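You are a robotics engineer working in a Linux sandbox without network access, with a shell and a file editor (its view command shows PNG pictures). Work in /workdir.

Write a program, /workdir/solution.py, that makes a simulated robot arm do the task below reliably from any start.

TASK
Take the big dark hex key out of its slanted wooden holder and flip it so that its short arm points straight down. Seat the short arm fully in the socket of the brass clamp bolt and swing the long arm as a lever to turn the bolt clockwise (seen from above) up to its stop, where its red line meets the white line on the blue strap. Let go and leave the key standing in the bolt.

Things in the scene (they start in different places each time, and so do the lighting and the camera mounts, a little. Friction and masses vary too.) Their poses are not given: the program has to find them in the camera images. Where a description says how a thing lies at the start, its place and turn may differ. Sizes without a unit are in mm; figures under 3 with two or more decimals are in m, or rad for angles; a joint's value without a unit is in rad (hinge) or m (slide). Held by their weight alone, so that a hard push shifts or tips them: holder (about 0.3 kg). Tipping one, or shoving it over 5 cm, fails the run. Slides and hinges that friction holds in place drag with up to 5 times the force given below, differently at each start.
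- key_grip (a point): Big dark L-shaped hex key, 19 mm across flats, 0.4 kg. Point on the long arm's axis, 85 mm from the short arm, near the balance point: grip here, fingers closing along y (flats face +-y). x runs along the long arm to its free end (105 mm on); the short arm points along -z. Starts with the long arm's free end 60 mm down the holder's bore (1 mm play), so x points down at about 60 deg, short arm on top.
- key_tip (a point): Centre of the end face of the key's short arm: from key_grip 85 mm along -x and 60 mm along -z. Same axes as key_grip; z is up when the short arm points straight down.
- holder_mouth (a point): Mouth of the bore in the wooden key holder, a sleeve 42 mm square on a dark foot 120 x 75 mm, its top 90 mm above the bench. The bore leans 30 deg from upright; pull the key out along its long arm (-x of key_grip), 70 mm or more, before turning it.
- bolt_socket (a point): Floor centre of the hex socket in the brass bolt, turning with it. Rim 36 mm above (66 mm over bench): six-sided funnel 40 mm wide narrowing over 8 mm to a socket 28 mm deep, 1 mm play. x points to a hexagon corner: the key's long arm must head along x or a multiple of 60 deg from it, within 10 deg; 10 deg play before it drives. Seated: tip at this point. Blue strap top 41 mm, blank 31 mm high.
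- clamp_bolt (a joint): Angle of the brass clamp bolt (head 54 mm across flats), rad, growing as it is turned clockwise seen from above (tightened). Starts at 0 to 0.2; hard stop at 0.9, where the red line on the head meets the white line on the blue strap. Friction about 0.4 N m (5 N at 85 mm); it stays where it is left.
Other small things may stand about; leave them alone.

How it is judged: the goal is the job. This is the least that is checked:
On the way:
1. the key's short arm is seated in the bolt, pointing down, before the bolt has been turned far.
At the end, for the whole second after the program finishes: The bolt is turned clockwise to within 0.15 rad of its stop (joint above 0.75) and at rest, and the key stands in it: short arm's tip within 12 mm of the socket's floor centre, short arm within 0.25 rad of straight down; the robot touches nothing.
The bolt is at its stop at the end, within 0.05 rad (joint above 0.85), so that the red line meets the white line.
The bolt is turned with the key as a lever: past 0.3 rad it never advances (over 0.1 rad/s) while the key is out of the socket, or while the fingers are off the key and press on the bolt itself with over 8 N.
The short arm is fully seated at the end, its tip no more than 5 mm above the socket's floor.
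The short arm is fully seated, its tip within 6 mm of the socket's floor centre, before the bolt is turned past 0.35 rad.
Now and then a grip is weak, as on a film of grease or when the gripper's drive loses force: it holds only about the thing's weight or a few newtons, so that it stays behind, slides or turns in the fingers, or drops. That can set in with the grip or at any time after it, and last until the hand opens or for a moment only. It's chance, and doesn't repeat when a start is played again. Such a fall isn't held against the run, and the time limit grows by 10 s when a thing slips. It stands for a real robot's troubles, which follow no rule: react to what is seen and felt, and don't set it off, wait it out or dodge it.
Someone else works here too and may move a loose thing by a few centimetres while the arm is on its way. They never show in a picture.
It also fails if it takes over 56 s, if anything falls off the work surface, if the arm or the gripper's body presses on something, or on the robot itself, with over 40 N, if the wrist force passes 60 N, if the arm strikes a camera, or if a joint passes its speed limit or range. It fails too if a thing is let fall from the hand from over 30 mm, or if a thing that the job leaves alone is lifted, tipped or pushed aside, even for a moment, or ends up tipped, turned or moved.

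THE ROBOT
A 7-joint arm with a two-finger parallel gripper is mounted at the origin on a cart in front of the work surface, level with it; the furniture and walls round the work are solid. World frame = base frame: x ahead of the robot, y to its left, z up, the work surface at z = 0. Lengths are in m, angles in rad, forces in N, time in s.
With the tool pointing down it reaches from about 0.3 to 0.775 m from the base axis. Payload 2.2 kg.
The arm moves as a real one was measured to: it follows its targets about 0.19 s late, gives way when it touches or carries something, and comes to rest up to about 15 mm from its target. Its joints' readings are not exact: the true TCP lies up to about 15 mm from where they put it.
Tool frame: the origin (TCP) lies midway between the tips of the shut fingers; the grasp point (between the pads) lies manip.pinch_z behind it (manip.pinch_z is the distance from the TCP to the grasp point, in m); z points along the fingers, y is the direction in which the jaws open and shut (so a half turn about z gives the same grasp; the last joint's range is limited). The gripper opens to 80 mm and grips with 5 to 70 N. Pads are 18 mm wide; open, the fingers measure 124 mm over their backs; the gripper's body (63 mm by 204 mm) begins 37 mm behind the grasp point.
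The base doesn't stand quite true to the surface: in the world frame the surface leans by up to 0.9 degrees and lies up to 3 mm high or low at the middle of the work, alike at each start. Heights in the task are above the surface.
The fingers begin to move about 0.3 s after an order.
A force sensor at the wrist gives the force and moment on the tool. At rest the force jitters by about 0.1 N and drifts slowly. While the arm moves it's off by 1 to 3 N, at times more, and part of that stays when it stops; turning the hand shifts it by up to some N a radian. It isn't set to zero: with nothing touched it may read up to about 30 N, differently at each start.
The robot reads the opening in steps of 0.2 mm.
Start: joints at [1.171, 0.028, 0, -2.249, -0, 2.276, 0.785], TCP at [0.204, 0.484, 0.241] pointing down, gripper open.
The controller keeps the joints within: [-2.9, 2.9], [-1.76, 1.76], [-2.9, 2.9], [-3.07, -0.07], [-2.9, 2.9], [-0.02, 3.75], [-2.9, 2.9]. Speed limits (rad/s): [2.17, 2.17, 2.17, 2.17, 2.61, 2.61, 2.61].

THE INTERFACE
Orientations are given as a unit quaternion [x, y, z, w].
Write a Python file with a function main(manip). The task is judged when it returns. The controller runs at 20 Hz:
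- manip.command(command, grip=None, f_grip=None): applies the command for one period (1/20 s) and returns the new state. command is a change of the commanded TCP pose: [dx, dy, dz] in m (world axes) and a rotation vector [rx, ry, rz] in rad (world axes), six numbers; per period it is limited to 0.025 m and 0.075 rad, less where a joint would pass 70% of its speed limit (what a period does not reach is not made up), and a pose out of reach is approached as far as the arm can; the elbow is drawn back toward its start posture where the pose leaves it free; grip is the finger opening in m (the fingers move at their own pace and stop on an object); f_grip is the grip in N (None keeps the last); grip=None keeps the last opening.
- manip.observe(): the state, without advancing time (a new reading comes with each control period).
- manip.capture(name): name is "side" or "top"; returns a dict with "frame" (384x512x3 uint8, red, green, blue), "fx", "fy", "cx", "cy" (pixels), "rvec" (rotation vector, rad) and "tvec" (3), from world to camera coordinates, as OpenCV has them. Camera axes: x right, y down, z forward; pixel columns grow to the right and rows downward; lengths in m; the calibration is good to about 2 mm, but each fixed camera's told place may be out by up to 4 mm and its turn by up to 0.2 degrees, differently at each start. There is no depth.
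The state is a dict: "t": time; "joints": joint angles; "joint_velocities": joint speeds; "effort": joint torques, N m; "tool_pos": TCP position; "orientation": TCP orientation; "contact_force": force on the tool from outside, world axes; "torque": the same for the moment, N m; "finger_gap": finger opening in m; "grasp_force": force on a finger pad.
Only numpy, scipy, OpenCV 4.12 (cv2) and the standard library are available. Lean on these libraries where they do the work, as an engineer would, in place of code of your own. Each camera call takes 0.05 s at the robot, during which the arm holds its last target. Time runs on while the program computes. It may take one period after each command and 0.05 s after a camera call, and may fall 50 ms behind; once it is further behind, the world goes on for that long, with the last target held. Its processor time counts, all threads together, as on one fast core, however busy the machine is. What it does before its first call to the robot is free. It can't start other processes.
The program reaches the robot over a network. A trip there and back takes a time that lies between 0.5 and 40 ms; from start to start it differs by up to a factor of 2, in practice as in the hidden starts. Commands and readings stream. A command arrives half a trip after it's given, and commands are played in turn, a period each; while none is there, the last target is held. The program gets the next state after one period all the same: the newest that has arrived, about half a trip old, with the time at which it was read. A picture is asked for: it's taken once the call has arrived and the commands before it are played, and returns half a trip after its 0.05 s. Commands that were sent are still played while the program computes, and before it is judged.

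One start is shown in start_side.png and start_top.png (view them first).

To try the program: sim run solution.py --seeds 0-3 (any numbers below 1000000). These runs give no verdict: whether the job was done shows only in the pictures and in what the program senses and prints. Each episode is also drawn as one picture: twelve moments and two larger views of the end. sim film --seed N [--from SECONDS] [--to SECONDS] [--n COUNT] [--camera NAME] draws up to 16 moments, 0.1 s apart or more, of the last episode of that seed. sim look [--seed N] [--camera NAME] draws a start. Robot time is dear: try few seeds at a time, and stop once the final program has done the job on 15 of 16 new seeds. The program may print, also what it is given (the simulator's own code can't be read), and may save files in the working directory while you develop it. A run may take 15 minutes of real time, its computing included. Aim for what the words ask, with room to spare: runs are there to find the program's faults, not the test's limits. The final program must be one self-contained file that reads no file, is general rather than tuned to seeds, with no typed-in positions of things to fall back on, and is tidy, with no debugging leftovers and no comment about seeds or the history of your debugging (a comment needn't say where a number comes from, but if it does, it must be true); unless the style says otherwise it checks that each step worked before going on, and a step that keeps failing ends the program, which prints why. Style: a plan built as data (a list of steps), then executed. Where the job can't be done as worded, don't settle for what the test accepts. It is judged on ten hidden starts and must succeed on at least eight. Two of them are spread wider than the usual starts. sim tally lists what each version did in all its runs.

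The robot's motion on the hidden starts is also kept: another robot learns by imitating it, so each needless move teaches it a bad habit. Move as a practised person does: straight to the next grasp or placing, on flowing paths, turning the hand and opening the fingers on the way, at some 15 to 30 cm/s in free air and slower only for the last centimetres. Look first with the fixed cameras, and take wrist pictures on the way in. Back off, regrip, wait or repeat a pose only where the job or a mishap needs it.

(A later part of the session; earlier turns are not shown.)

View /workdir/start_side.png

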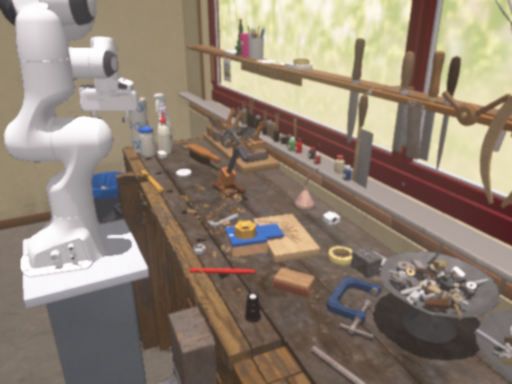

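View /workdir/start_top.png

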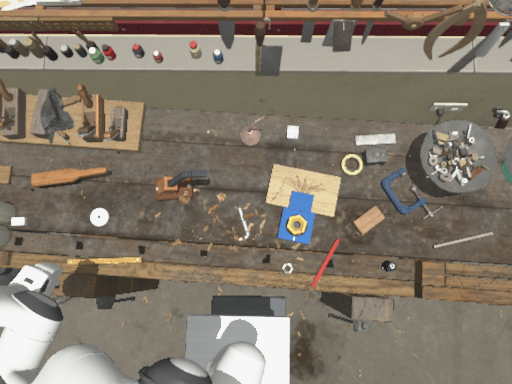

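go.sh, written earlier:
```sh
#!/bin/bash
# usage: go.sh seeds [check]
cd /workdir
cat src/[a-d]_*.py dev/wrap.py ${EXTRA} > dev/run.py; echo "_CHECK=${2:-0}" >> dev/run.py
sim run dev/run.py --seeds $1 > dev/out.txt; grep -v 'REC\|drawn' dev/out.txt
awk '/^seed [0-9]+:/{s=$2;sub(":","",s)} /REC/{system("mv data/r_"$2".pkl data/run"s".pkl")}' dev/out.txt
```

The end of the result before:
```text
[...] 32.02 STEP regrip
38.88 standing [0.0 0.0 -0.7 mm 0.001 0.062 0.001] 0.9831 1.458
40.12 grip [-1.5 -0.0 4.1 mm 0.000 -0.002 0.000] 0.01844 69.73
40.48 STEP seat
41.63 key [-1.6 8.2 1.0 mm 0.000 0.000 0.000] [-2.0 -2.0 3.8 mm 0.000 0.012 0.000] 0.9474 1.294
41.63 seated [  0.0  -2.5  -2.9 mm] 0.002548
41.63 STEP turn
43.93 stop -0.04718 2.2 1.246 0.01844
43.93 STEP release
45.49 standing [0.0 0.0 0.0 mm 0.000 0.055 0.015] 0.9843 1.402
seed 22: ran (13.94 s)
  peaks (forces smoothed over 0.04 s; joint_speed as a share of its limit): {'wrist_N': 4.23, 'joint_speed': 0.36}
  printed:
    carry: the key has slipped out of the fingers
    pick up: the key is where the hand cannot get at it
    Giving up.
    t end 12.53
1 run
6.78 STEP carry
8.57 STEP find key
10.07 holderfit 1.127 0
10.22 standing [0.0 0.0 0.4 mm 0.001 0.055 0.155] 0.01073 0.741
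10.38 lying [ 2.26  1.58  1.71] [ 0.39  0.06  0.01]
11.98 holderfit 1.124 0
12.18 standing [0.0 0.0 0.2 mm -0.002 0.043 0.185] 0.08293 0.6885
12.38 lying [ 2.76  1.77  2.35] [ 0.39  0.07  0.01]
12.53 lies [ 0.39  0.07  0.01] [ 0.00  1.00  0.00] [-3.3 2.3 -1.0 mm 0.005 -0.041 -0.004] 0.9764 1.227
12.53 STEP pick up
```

```bash
cd /workdir; ls; ls dev src; wc -l src/*; cat src/a_geometry.py src/b_vision.py
```

```bash
cd /workdir; cat src/c_arm.py; cat dev/go.sh dev/wrap.py
```

```bash
cd /workdir; cat src/d_job.py
```

```text
data
dev
pics
src
start_side.png
start_top.png
dev:
a1.py
all.py
brief.py
cap.py
cap_fit.py
capcal.py
col.py
crop.png
crop.py
dr.py
exp1.py
g.png
g1.png
geo.py
go.sh
h.png
hand.py
hand2.py
id.py
id2.py
kin.py
lib.py
log.py
m.py
movefake.py
notes.py
out.txt
r.png
reachmap.py
rect.py
replay.py
run.py
s.png
show.py
surv.py
t.png
t1.py
t2.py
t3.py
t4.py
t5.py
tri.py
verify.py
vis.py
wrap.py
zoom.py

src:
a_geometry.py
b_vision.py
c_arm.py
d_job.py
  233 src/a_geometry.py
  320 src/b_vision.py
  163 src/c_arm.py
  575 src/d_job.py
 1291 total
"""Take the hex key from its holder, seat it in the clamp bolt and turn the bolt to its stop.

Wire models of the holder, key, clamp and hand are fitted to the edges in the two
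fixed cameras. The hand is thus placed by what the cameras see of it, not by its
joint readings; the wrist force guides the seating and tells the bolt's stop.
The job itself is the list PLAN at the end of the file.
"""
import time
from collections import Counter, deque, namedtuple

import cv2
import numpy as np
from scipy.interpolate import CubicHermiteSpline
from scipy.optimize import differential_evolution, least_squares
from scipy.spatial import ConvexHull
from scipy.spatial.transform import Rotation

cv2.setNumThreads(1)

# ---------------------------------------------------------------- poses

UP = np.array([0.0, 0.0, 1.0])


def pose(p=(0, 0, 0), r=(0, 0, 0)):
    """4x4 pose from a position and a rotation vector; a stack of them from stacks."""
    p, r = np.broadcast_arrays(np.asarray(p, float), np.asarray(r, float))
    T = np.zeros(p.shape[:-1] + (4, 4))
    T[..., :3, :3] = Rotation.from_rotvec(r.copy()).as_matrix()
    T[..., :3, 3] = p
    T[..., 3, 3] = 1
    return T


def place(T, points):
    """Points of a body at pose T, or at each of a stack of poses."""
    return points @ np.swapaxes(T[..., :3, :3], -1, -2) + T[..., None, :3, 3]


def moved(T, step):
    """Pose T shifted by step[:3] and turned about its origin by step[3:], in world axes."""
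    step = np.asarray(step, float)
    out = pose(r=step[..., 3:]) @ T
    out[..., :3, 3] = T[:3, 3] + step[..., :3]
    return out


def between(A, B):
    """The step that moves pose A to pose B."""
    turn = Rotation.from_matrix(B[:3, :3] @ A[:3, :3].T).as_rotvec()
    return np.r_[B[:3, 3] - A[:3, 3], turn]


def shift(p):
    """The step that only shifts by p."""
    return np.r_[p, 0, 0, 0]


def upright(x, y, yaw):
    """Pose of a thing standing on the bench."""
    return pose(np.stack([x, y, 0 * x], -1), np.multiply.outer(yaw, UP))


def heading(T):
    return np.arctan2(T[1, 0], T[0, 0])


def wrap(angle, period=2 * np.pi):
    return (angle + period / 2) % period - period / 2


# Modified Denavit-Hartenberg table of the arm: a, d, alpha in quarter turns.
LINKS = [(0, 0.333, 0), (0, 0, -1), (0, 0.316, 1), (0.0825, 0, 1),
         (-0.0825, 0.384, -1), (0, 0, 1), (0.088, 0, 1)]
TOOL_ON_FLANGE = pose((0, 0, 0.2192), (0, 0, -np.pi / 4))
JOINT_RANGE = np.array([(-2.9, 2.9), (-1.76, 1.76), (-2.9, 2.9), (-3.07, -0.07),
                        (-2.9, 2.9), (-0.02, 3.75), (-2.9, 2.9)])


def link_poses(joints):
    T, out = np.eye(4), []
    for (a, d, sa), q in zip(LINKS, joints):
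        ca, c, s = 1 - abs(sa), np.cos(q), np.sin(q)
        T = T @ np.array([[c, -s, 0, a], [s * ca, c * ca, -sa, -d * sa],
                          [s * sa, c * sa, ca, d * ca], [0, 0, 0, 1]])
        out.append(T)
    return np.array(out)


def tool_pose(joints):
    return link_poses(joints)[-1] @ TOOL_ON_FLANGE


def joints_for(T):
    """Joints, well within their ranges and with the elbow up, that put the tool at T; or None."""
    def misses(q):
        return np.r_[between(T, tool_pose(q)), 0.002 * q[2]]

    def slopes(q):
        return np.vstack([jacobian(q, tool_pose(q)[:3, 3]), 0.002 * np.eye(7)[2]])

    start = (np.arctan2(T[1, 3], T[0, 3]), 0.3, 0, -2.2, 0, 2.5, 0)
    fit = least_squares(misses, start, slopes, (JOINT_RANGE + (0.2, -0.2)).T, max_nfev=30)
    return fit.x if np.abs(fit.fun).max() < 0.002 else None


def jacobian(joints, tcp):
    links = link_poses(joints)
    axes = links[:, :3, 2]
    return np.hstack([np.cross(axes, tcp - links[:, :3, 3]), axes]).T


# ---------------------------------------------------------------- shapes

RUN = 4             # edge points whose image gradients are averaged
EDGE_STEP = 0.003   # spacing of edge points


class Solid:
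    """A convex body with runs of points along its edges."""

    def __init__(self, corners, creases=False, step=EDGE_STEP):
        self.corners, self.creases = corners, creases
        hull = ConvexHull(corners)
        self.faces = hull.equations
        self.planes = np.unique(self.faces.round(6), axis=0)
        runs, self.along, self.sides = [], [], []
        for f, neighbours in enumerate(hull.neighbors):
            for g in neighbours:
                if f < g and self.faces[f, :3] @ self.faces[g, :3] < 0.999:
                    a, b = corners[np.intersect1d(hull.simplices[f], hull.simplices[g])]
                    length = np.linalg.norm(b - a)
                    count = max(1, round(length / step / RUN))
                    at = (np.arange(count * RUN) + 0.5) / (count * RUN)
                    runs += list((a + np.outer(at, b - a)).reshape(count, RUN, 3))
                    self.along += [(b - a) / length] * count
                    self.sides += [(f, g)] * count
        self.runs, self.along, self.sides = map(np.array, (runs, self.along, self.sides))

    def edges_facing(self, eye):
        """The runs on the silhouette, and on the creases if those show."""
        facing = (self.faces[:, :3] @ eye + self.faces[:, 3] > 0)[self.sides].sum(1)
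        keep = facing >= 1 if self.creases else facing == 1
        return self.runs[keep], self.along[keep]

    def distance(self, points):
        """A lower bound on how far each point is outside this body."""
        return (points @ self.planes[:, :3].T + self.planes[:, 3]).max(-1)

    def hides(self, eye, points):
        """Which points lie on, in or behind this body as seen from eye."""
        normals = self.planes[:, :3].T
        height = points @ normals + self.planes[:, 3] - 2e-4
        rate = (eye - points) @ normals + 1e-12
        cross = -height / rate
        return np.where(rate < 0, cross, 0).max(-1) < np.where(rate > 0, cross, 1).min(-1)


def box(xs, ys, zs):
    return np.array([(x, y, z) for x in xs for y in ys for z in zs], float)


def prism(radius, sides, zs):
    angles = np.arange(sides) * 2 * np.pi / sides
    return np.array([(radius * np.cos(a), radius * np.sin(a), z) for z in zs for a in angles])


KEY_FLATS = 0.019
KEY_TIP = np.array([-0.085, 0, -0.060])     # in the key_grip frame
KEY_END = np.array([0.105, 0, 0])
KEY_BEND = 0.018                            # radius of the key's axis in the bend


def key_sections():
    """Hexagonal cross sections of the key from its free end to its tip."""
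    hexagon = prism(KEY_FLATS / np.sqrt(3), 6, [0])
    centre = np.array([KEY_TIP[0] + KEY_BEND, 0, -KEY_BEND])
    stations = [(0, centre[0] - KEY_END[0]), (0, 0), (np.pi / 4, 0), (np.pi / 2, 0),
                (np.pi / 2, centre[2] - KEY_TIP[2])]
    return [centre + np.outer(KEY_BEND + hexagon[:, 0], [-np.sin(a), 0, np.cos(a)])
            + np.outer(hexagon[:, 1], [0, 1, 0]) - run * np.array([np.cos(a), 0, np.sin(a)])
            for a, run in stations]


SECTIONS = key_sections()
KEY = [Solid(np.vstack(pair)) for pair in zip(SECTIONS, SECTIONS[1:])]
KEY_AXIS = np.vstack([np.linspace(KEY_END * 0.95, (-0.075, 0, 0), 22),
                      np.linspace((KEY_TIP[0], 0, -0.010), KEY_TIP + 0.005 * UP, 8)])
KEY_ARMS = slice(0, 22), slice(22, 30)
KEY_WEIGHTS = np.repeat([1.0, 2.0], [22, 8])
# Points just beside the key, in its plane.
KEY_FLANKS = np.vstack([KEY_AXIS[arm][2::2] + side * np.array(normal)
                        for arm, normal in zip(KEY_ARMS, [UP, (1, 0, 0)]) for side in (-0.022, 0.022)])
# How a dropped key can be picked up: lying on either side, or arched on its tip and free end.
RESTING = [pose(KEY_FLATS / 2 * UP, (np.pi / 2, 0, 0)), pose(KEY_FLATS / 2 * UP, (-np.pi / 2, 0, 0)),
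           pose(0.039 * UP, (0, 0.267, 0))]

# Holder frame: on the bench under the middle of the foot, x the way the bore leans.
BORE_DEPTH = 0.060
MOUTH = pose((0.005, 0, 0.076), (0, np.radians(30), 0))
KEY_DROOP = 0.033                           # the key leans a little further, in its play
KEY_IN_HOLDER = (MOUTH @ pose(r=(0, KEY_DROOP, 0)) @ pose((0, 0, KEY_END[0] - BORE_DEPTH))
                 @ pose(r=(0, np.pi / 2, 0)) @ pose(r=(np.pi, 0, 0)))
HOLDER = [Solid(box((-0.060, 0.060), (-0.0375, 0.0375), (0, 0.013)), True, 0.004),
          Solid(place(MOUTH, box((-0.021, 0.021), (-0.021, 0.021), (-0.075, 0))), True)]

# Clamp frame: on the bench under the bolt, x along the strap towards its tongue.
# At bolt angle 0 a corner of the hexagon points along x.
SOCKET_FLOOR, BOLT_RIM, STRAP_TOP = 0.030, 0.066, 0.041
BOLT_STOP = 0.9
STRAP = [Solid(box((-0.050, 0.050), (-0.050, 0.050), (0.031, STRAP_TOP)), True, 0.004),
         Solid(box((0.050, 0.105), (-0.035, 0.035), (0.031, STRAP_TOP)), True, 0.004)]
BLANK = [Solid(box((0.050, 0.170), (-0.100, 0.100), (0, 0.031)), step=1),
         Solid(box((-0.050, 0.050), (-0.050, 0.050), (0, 0.031)), step=1)]
BOLT = [Solid(prism(0.054 / np.sqrt(3), 6, (0.036, BOLT_RIM)), True, 0.002)]

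# The hand in the tool frame. The back of its body has no plain shape and is only a screen.
PALM = Solid(np.vstack([box((-0.0155, 0.0155), (-0.091, 0.0945), [-0.045]),
                        box((-0.0175, 0.0175), (-0.095, 0.0985), [-0.053]),
                        box((-0.021, 0.021), (-0.095, 0.0985), [-0.105])]))
PALM_REST = Solid(box((-0.024, 0.024), (-0.099, 0.102), (-0.125, -0.103)), step=1)
FINGERS = [Solid(np.vstack([box((-0.0105, 0.0105), (side * 0.011, side * 0.029), [-0.050]),
                            box((-0.009, 0.009), (0, side * 0.0125), [0])]), step=0.002)
           for side in (1, -1)]
# The dark round cap on the wrist, in the frame of the sixth link.
CAP = Solid(place(pose((0.093, 0.073, 0), (0, 0, -0.2)) @ pose(r=(-np.pi / 2, 0, 0)),
                  prism(0.0345, 16, (0, 0.0005))), True)
# Generous hulls of the last links, by link index: nothing behind them is looked for.
LINK_HULLS = [(3, Solid(prism(0.090, 8, (-0.07, 0.13)), step=1)),
              (4, Solid(np.vstack([prism(0.065, 8, (-0.39, -0.22)),
                                   box((-0.055, 0.055), (0.06, 0.13), [0.045])]), step=1)),
              (5, Solid(prism(0.056, 8, (-0.13, 0.058)), step=1)),
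              (6, Solid(prism(0.049, 8, (-0.075, 0.125)), step=1))]


# ---------------------------------------------------------------- pictures

# Brightness and two colour differences; colour counts more, since shadows keep it.
OPPONENT = np.array([[1 / 3, 1 / 3, 1 / 3], [1.5, 0, -1.5], [-0.75, 1.5, -0.75]], np.float32)
ALL_ROUND = np.arange(-np.pi, np.pi, 0.17)
WORKSPACE = box(np.linspace(0.38, 0.65, 15), np.linspace(-0.4, 0.4, 30), [0])


def ramp(x, low, high):
    return np.clip((x - low) / (high - low), 0, 1)


class View:
    """One picture with its camera, and the arm's reading at the time it was taken."""

    def __init__(self, shot, state, tool, nudge=(0, 0)):
        self.R = cv2.Rodrigues(np.asarray(shot["rvec"], float))[0]
        self.t = np.asarray(shot["tvec"], float)
        self.focal = np.array([shot["fx"], shot["fy"]])
        self.centre = np.array([shot["cx"], shot["cy"]]) + nudge
        self.eye = -self.R.T @ self.t
        self.state, self.tool = state, tool
        self.rgb = cv2.GaussianBlur(shot["frame"].astype(np.float32), (0, 0), 0.6) + 8
        colour = cv2.transform(self.rgb, OPPONENT)
        self.light = cv2.blur(colour[..., 0], (9, 9)) + 20
        self.slopes = [cv2.Sobel(colour, -1, dx, 1 - dx, ksize=1, scale=0.5) for dx in (1, 0)]
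        # Blueness is counted from the bench's, whatever the colour of the light.
        self.blue = np.log(self.rgb[..., 2] / self.rgb[..., 0])
        self.blue -= np.percentile(self.sample(self.blue, self.project(WORKSPACE[None])), 40)
        # How much each pixel looks like the key: dark, and a little bluer than the bench.
        self.steel = ramp(self.blue, 0.10, 0.19) * ramp(self.blue, 0.70, 0.55) * ramp(self.rgb[..., 1], 175, 145)

    def project(self, points):
        local = points @ self.R.T + self.t
        return local[..., :2] / local[..., 2:] * self.focal + self.centre

    def at_height(self, pixels, z):
        rays = np.c_[(pixels - self.centre) / self.focal, np.ones(len(pixels))] @ self.R
        return self.eye + rays * (z - self.eye[2]) / rays[:, 2:]

    @staticmethod
    def sample(image, pixels, method=cv2.INTER_LINEAR):
        grid = pixels.astype(np.float32).reshape(len(pixels), -1, 2)
        values = cv2.remap(image, grid, None, method, borderMode=cv2.BORDER_REPLICATE)
        return values.reshape(pixels.shape[:-1] + image.shape[2:])

    def steel_at(self, points):
        return self.sample(self.steel, self.project(points))

    def hidden(self, points, parts):
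        """Which world points the parts, pairs of solid and pose, hide."""
        out = np.zeros(points.shape[:-1], bool)
        for solid, T in parts:
            back = np.linalg.inv(T)
            out |= solid.hides(place(back, self.eye)[0], place(back, points))
        return out


def parts_at(solids, T):
    return [(solid, T) for solid in solids]


def hand_parts(view, hand):
    half_gap = view.state["finger_gap"] / 2
    return [(PALM, hand)] + [(finger, hand @ pose((0, side * half_gap, 0)))
                             for finger, side in zip(FINGERS, (1, -1))]


def links_behind(view, hand):
    links = link_poses(view.state["joints"])
    return hand @ np.linalg.inv(links[-1] @ TOOL_ON_FLANGE) @ links


def link_parts(view, hand):
    links = links_behind(view, hand)
    return [(PALM_REST, hand)] + [(hull, links[index]) for index, hull in LINK_HULLS]


class Outline:
    """The edges that a body near pose T shows in one view, ready to be scored."""

    def __init__(self, view, parts, T, screens=()):
        self.view = view
        back = np.linalg.inv(T)
        runs, along = [], []
        for part in parts:
            solid, at = part
            points, tangents = solid.edges_facing(place(np.linalg.inv(at), view.eye)[0])
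            others = [other for other in (*parts, *screens) if other is not part]
            shown = view.hidden(place(at, points), others).sum(1) <= 1
            runs.append(place(back @ at, points[shown]))
            along.append(tangents[shown] @ (back @ at)[:3, :3].T)
        runs, along = np.vstack(runs), np.vstack(along)
        self.count = len(runs)
        self.points = np.concatenate([runs, runs[:, :1] + 0.01 * along[:, None]], 1).reshape(-1, 3)

    def score(self, poses, nudge=0.0):
        """For each pose, how strongly the picture changes across the outline."""
        if not self.count:
            return np.zeros(len(poses))
        view = self.view
        pixels = (view.project(place(poses, self.points)) + nudge).reshape(len(poses), -1, RUN + 1, 2)
        along = pixels[:, :, RUN] - pixels[:, :, 0]
        along /= np.linalg.norm(along, axis=-1, keepdims=True) + 1e-9
        across, down = (np.einsum("prnc->prc", view.sample(slope, pixels[:, :, :RUN], cv2.INTER_CUBIC))
                        for slope in view.slopes)
        contrast = np.linalg.norm(across * along[..., 1:] - down * along[..., :1], axis=-1) / RUN
        return np.log1p(contrast / view.sample(view.light, pixels[:, :, 1]) / 0.06).sum(1)


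class KeyFit(namedtuple("KeyFit", "offset colour edges")):
    """The key's offset, the share of its worse arm that has its colour, and its edges' mean score."""

    @property
    def sure(self):
        return self.colour > 0.6 and self.edges > 0.8


class Fitter:
    """Fits the models to pictures; calls idle() often so that the arm keeps moving."""

    def __init__(self, idle):
        self.idle = idle

    def best(self, score, guess, reach, size=60, rounds=14):
        """The parameters within guess +- reach that score highest, and their score."""
        def cost(x):
            self.idle()
            return -score(x.T)
        guess, reach = np.asarray(guess, float), np.asarray(reach, float)
        result = differential_evolution(
            cost, np.c_[guess - reach, guess + reach], x0=guess, popsize=size // len(guess),
            maxiter=rounds, tol=0, mutation=(0.4, 0.8), recombination=0.9, polish=False,
            vectorized=True, updating="deferred", rng=0)
        return result.x, -result.fun

    def nudge(self, view, parts, screens=()):
        """The pixel shift that brings a view into line with parts placed by the other view."""
        outline = Outline(view, parts, np.eye(4), screens)
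        still = np.eye(4)[None]
        return self.best(lambda x: outline.score(still.repeat(len(x), 0), x[:, None]),
                         (0, 0), (5, 5), size=50, rounds=8)[0]

    def scan(self, top, candidates, height, yaws, template):
        """The x, y, yaw at which a template fits best, and its score.

        Candidates is a mask of the pixels to try. The template lists a view, a
        colour map of it, points of the body, and the weight of that colour there.
        """
        spots = top.at_height(2 * np.argwhere(candidates[::2, ::2])[:, ::-1], height) * (1, 1, 0)
        spots = spots[np.abs(np.linalg.norm(spots, axis=1) - 0.54) < 0.27]
        found = [(-np.inf, 0, 0, 0)]
        for yaw in yaws if len(spots) else ():
            self.idle()
            turn = pose(r=yaw * UP)
            score = sum(weight * view.sample(colour, view.project(spots[:, None] + place(turn, points))).mean(1)
                        for view, colour, points, weight in template)
            found.append((score.max(), *spots[score.argmax(), :2], yaw))
        return np.array(max(found)[1:]), max(found)[0]

    def clamp(self, top):
        """Pose of the clamp and angle of its bolt, or None."""
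        blue, brass = ramp(top.blue, 0.4, 0.6), ramp(-top.blue, 0.15, 0.3)
        strap = np.vstack([prism(0.042, 12, [STRAP_TOP]), box((0.06, 0.078, 0.096), (-0.027, 0.027), [STRAP_TOP]),
                           box((-0.042, 0.042), (-0.042, 0.042), [STRAP_TOP])])
        around = np.vstack([box((-0.04, 0, 0.04), (-0.06, 0.06), [STRAP_TOP]),
                            box((0.065, 0.095), (-0.045, 0.045), [STRAP_TOP])])
        template = [(top, blue, strap, 1), (top, blue, around, -1), (top, brass, prism(0.021, 8, [BOLT_RIM]), 1)]
        guess, match = self.scan(top, cv2.blur(blue, (35, 35)) > 0.35, STRAP_TOP, ALL_ROUND, template)
        if match < 1.3:
            return None
        T = upright(*guess)
        outline = Outline(top, parts_at(STRAP, T), T, parts_at(BOLT, T))
        x, score = self.best(lambda x: outline.score(upright(*x.T)), guess, (0.011, 0.011, 0.16), 90)
        note("clampfit", match, score / outline.count, x - guess)
        if score < 1.5 * outline.count:
            return None
        # The head's corners make the brightness round its rim rise and fall six times.
        T = upright(*x)
        rim = np.array([prism(radius, 120, [BOLT_RIM]) for radius in (0.027, 0.029, 0.031)])
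        brightness = top.sample(top.rgb, top.project(place(T, rim)), cv2.INTER_CUBIC)[..., 0].mean(0)
        return T, np.clip(np.angle(np.fft.rfft(brightness)[6]) / 6, 0, 0.2)

    def holder_guess(self, top, near=None):
        """Rough x, y, yaw of the holder: a reddish foot with the key leaning out over it."""
        red = np.log(top.rgb[..., 0] / top.rgb[..., 1])
        wood = ramp(red, 0.18, 0.32) * ramp(red, 0.8, 0.6)
        candidates, yaws = cv2.blur(wood, (15, 15)) > 0.45, ALL_ROUND
        if near is not None:
            centre = top.project(near[:3, 3]).astype(int)
            candidates = cv2.circle(np.zeros(wood.shape, np.uint8), centre, 26, 1, -1)
            yaws = heading(near) + np.arange(-4, 5) * 0.1
        foot = box(np.linspace(-0.052, 0.052, 5), (-0.028, 0.028), [0.013])
        around = np.vstack([box((-0.04, 0, 0.04), (-0.05, 0.05), [0.0]), box([-0.072], (-0.02, 0.02), [0.0])])
        key = place(KEY_IN_HOLDER, KEY_AXIS[10::2])
        template = [(top, wood, foot, 1), (top, wood, around, -1), (top, top.steel, key, 1)]
        return self.scan(top, candidates, 0.013, yaws, template)[0]

    def holder(self, top, near=None, screens=()):
        """Pose of the holder with the key in it, or None; near is where it was last seen."""
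        x = self.holder_guess(top, near)
        for reach in ((0.016, 0.016, 0.18), (0.003, 0.003, 0.04)):
            T = upright(*x)
            outline = Outline(top, holder_parts(T), T, screens)
            x, score = self.best(lambda x: outline.score(upright(*x.T)), x, reach, 90, 10)
        T = upright(*x)
        steel = top.steel_at(place(T @ KEY_IN_HOLDER, KEY_AXIS[None, 14:])).mean()
        note("holderfit", score / max(outline.count, 1), steel)
        return T if score > 0.9 * outline.count and steel > 0.8 else None

    def hand(self, views, error, reach, screens):
        """The step from the hand's reading to the hand as seen, searched round error."""
        outlines = []
        for view in views:
            hand = moved(view.tool, error)
            facing = hand[:3, 2] @ (hand[:3, 3] - view.eye) / np.linalg.norm(hand[:3, 3] - view.eye)
            if facing > 0.3:
                outlines.append((view, Outline(view, [(CAP, links_behind(view, hand)[5])], hand)))
            if facing < 0.9:        # seen from straight behind, the wrist covers the hand
                behind = link_parts(view, hand) + screens(hand)
                outlines.append((view, Outline(view, hand_parts(view, hand), hand, behind)))
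            self.idle()

        def score(x):
            fit = sum(outline.score(moved(view.tool, np.c_[x, 0 * x])) for view, outline in outlines)
            return fit - ((x - error[:3]) ** 2).sum(1) / reach ** 2

        found, _ = self.best(score, error[:3], [reach] * 3, size=90, rounds=8)
        return shift(self.best(score, found, [0.003] * 3, size=45, rounds=8)[0])

    def key(self, sights, guess, reach, spread):
        """Fit the key's offset (see `offset`), starting within guess +- reach.

        Each sight is a view, the pose that the offset starts from, and what may hide
        the key. The search moves on as long as it ends far from its middle.
        """
        free, found = np.flatnonzero(reach), guess
        reach = np.asarray(reach)[free]
        fine = np.minimum(reach, np.where(free < 3, 0.003, 0.05))
        span = reach
        for _ in range(6):
            seen = []
            for view, base, screens in sights:
                T = base @ offset(found)
                seen.append((view, base, Outline(view, parts_at(KEY, T), T, screens),
                             ~view.hidden(place(T, KEY_AXIS), screens)))
                self.idle()

            def edges(steps):
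                return sum(outline.score(base @ offset(steps)) for _, base, outline, _ in seen)

            def colour(steps):
                return sum(view.steel_at(place(base @ offset(steps), KEY_AXIS)) * shown
                           for view, base, _, shown in seen)

            def score(x):
                steps = filled(found, free, x)
                return edges(steps) + colour(steps).sum(1) - np.log1p(((steps - guess) / spread) ** 2).sum(1)

            middle = found[free]
            found = filled(found, free, self.best(score, middle, span, 60 if span is fine else 120, 12)[0])
            if span is fine:
                break
            if np.all(np.abs(found[free] - middle) < 0.5 * reach):
                span = fine
        steel, visible = colour(found[None])[0], sum(shown for *_, shown in seen)
        overall = steel.sum() / (visible.sum() + 1)     # stands in for an arm that hardly shows
        return KeyFit(found, min((steel[arm].sum() + 2 * overall) / (visible[arm].sum() + 2) for arm in KEY_ARMS),
                      edges(found[None])[0] / (1 + sum(outline.count for _, _, outline, _ in seen)))

    def key_guess(self, sights, low, high):
        """The offset between low and high that lays the key on most of its colour."""
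        free = np.flatnonzero(np.subtract(high, low))
        middle, reach = np.add(high, low) / 2, np.subtract(high, low) / 2

        def score(x):
            poses = offset(filled(middle, free, x))
            return sum(view.steel_at(place(base @ poses, KEY_AXIS)) @ KEY_WEIGHTS
                       - 0.25 * view.steel_at(place(base @ poses, KEY_FLANKS)).sum(1)
                       for view, base, _ in sights)

        return filled(middle, free, self.best(score, middle[free], reach[free], 900, 12)[0])

    def resting_guess(self, top, side, first, screens):
        """Rough pose of a key resting where the first picture showed no steel, or None."""
        fresh = top.steel * (1 - cv2.dilate(first, np.ones((3, 3))))
        for solid, T in screens:
            cv2.fillConvexPoly(fresh, cv2.convexHull(top.project(place(T, solid.corners)).astype(np.int32)), 0)
        candidates = cv2.blur(fresh, (5, 5)) > 0.6
        found = []
        for rest in RESTING:
            template = [(view, steel, place(rest, KEY_AXIS[arm]), weight) for arm in KEY_ARMS
                        for view, steel, weight in ((top, fresh, 1), (side, side.steel, 0.4))]
            x, match = self.scan(top, candidates, rest[2, 3], np.arange(-np.pi, np.pi, 0.08), template)
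            found.append((match, upright(*x) @ rest))
        match, key = max(found, key=lambda pair: pair[0])
        note("lying", np.array([f[0] for f in found]), key[:3, 3])
        return key if match > 1.8 else None


def offset(steps):
    """A turn by steps[3:] about the origin, then a slide by steps[:3] along the turned axes."""
    return pose(r=steps[..., 3:]) @ pose(steps[..., :3])


def filled(step, free, values):
    """Copies of step with the free entries set to values."""
    steps = np.tile(step, values.shape[:-1] + (1,))
    steps[..., free] = values
    return steps


def holder_parts(T):
    return parts_at(HOLDER, T) + parts_at(KEY, T @ KEY_IN_HOLDER)


def clamp_parts(T, angle):
    return parts_at(STRAP, T) + parts_at(BOLT, T @ pose(r=-angle * UP))
```

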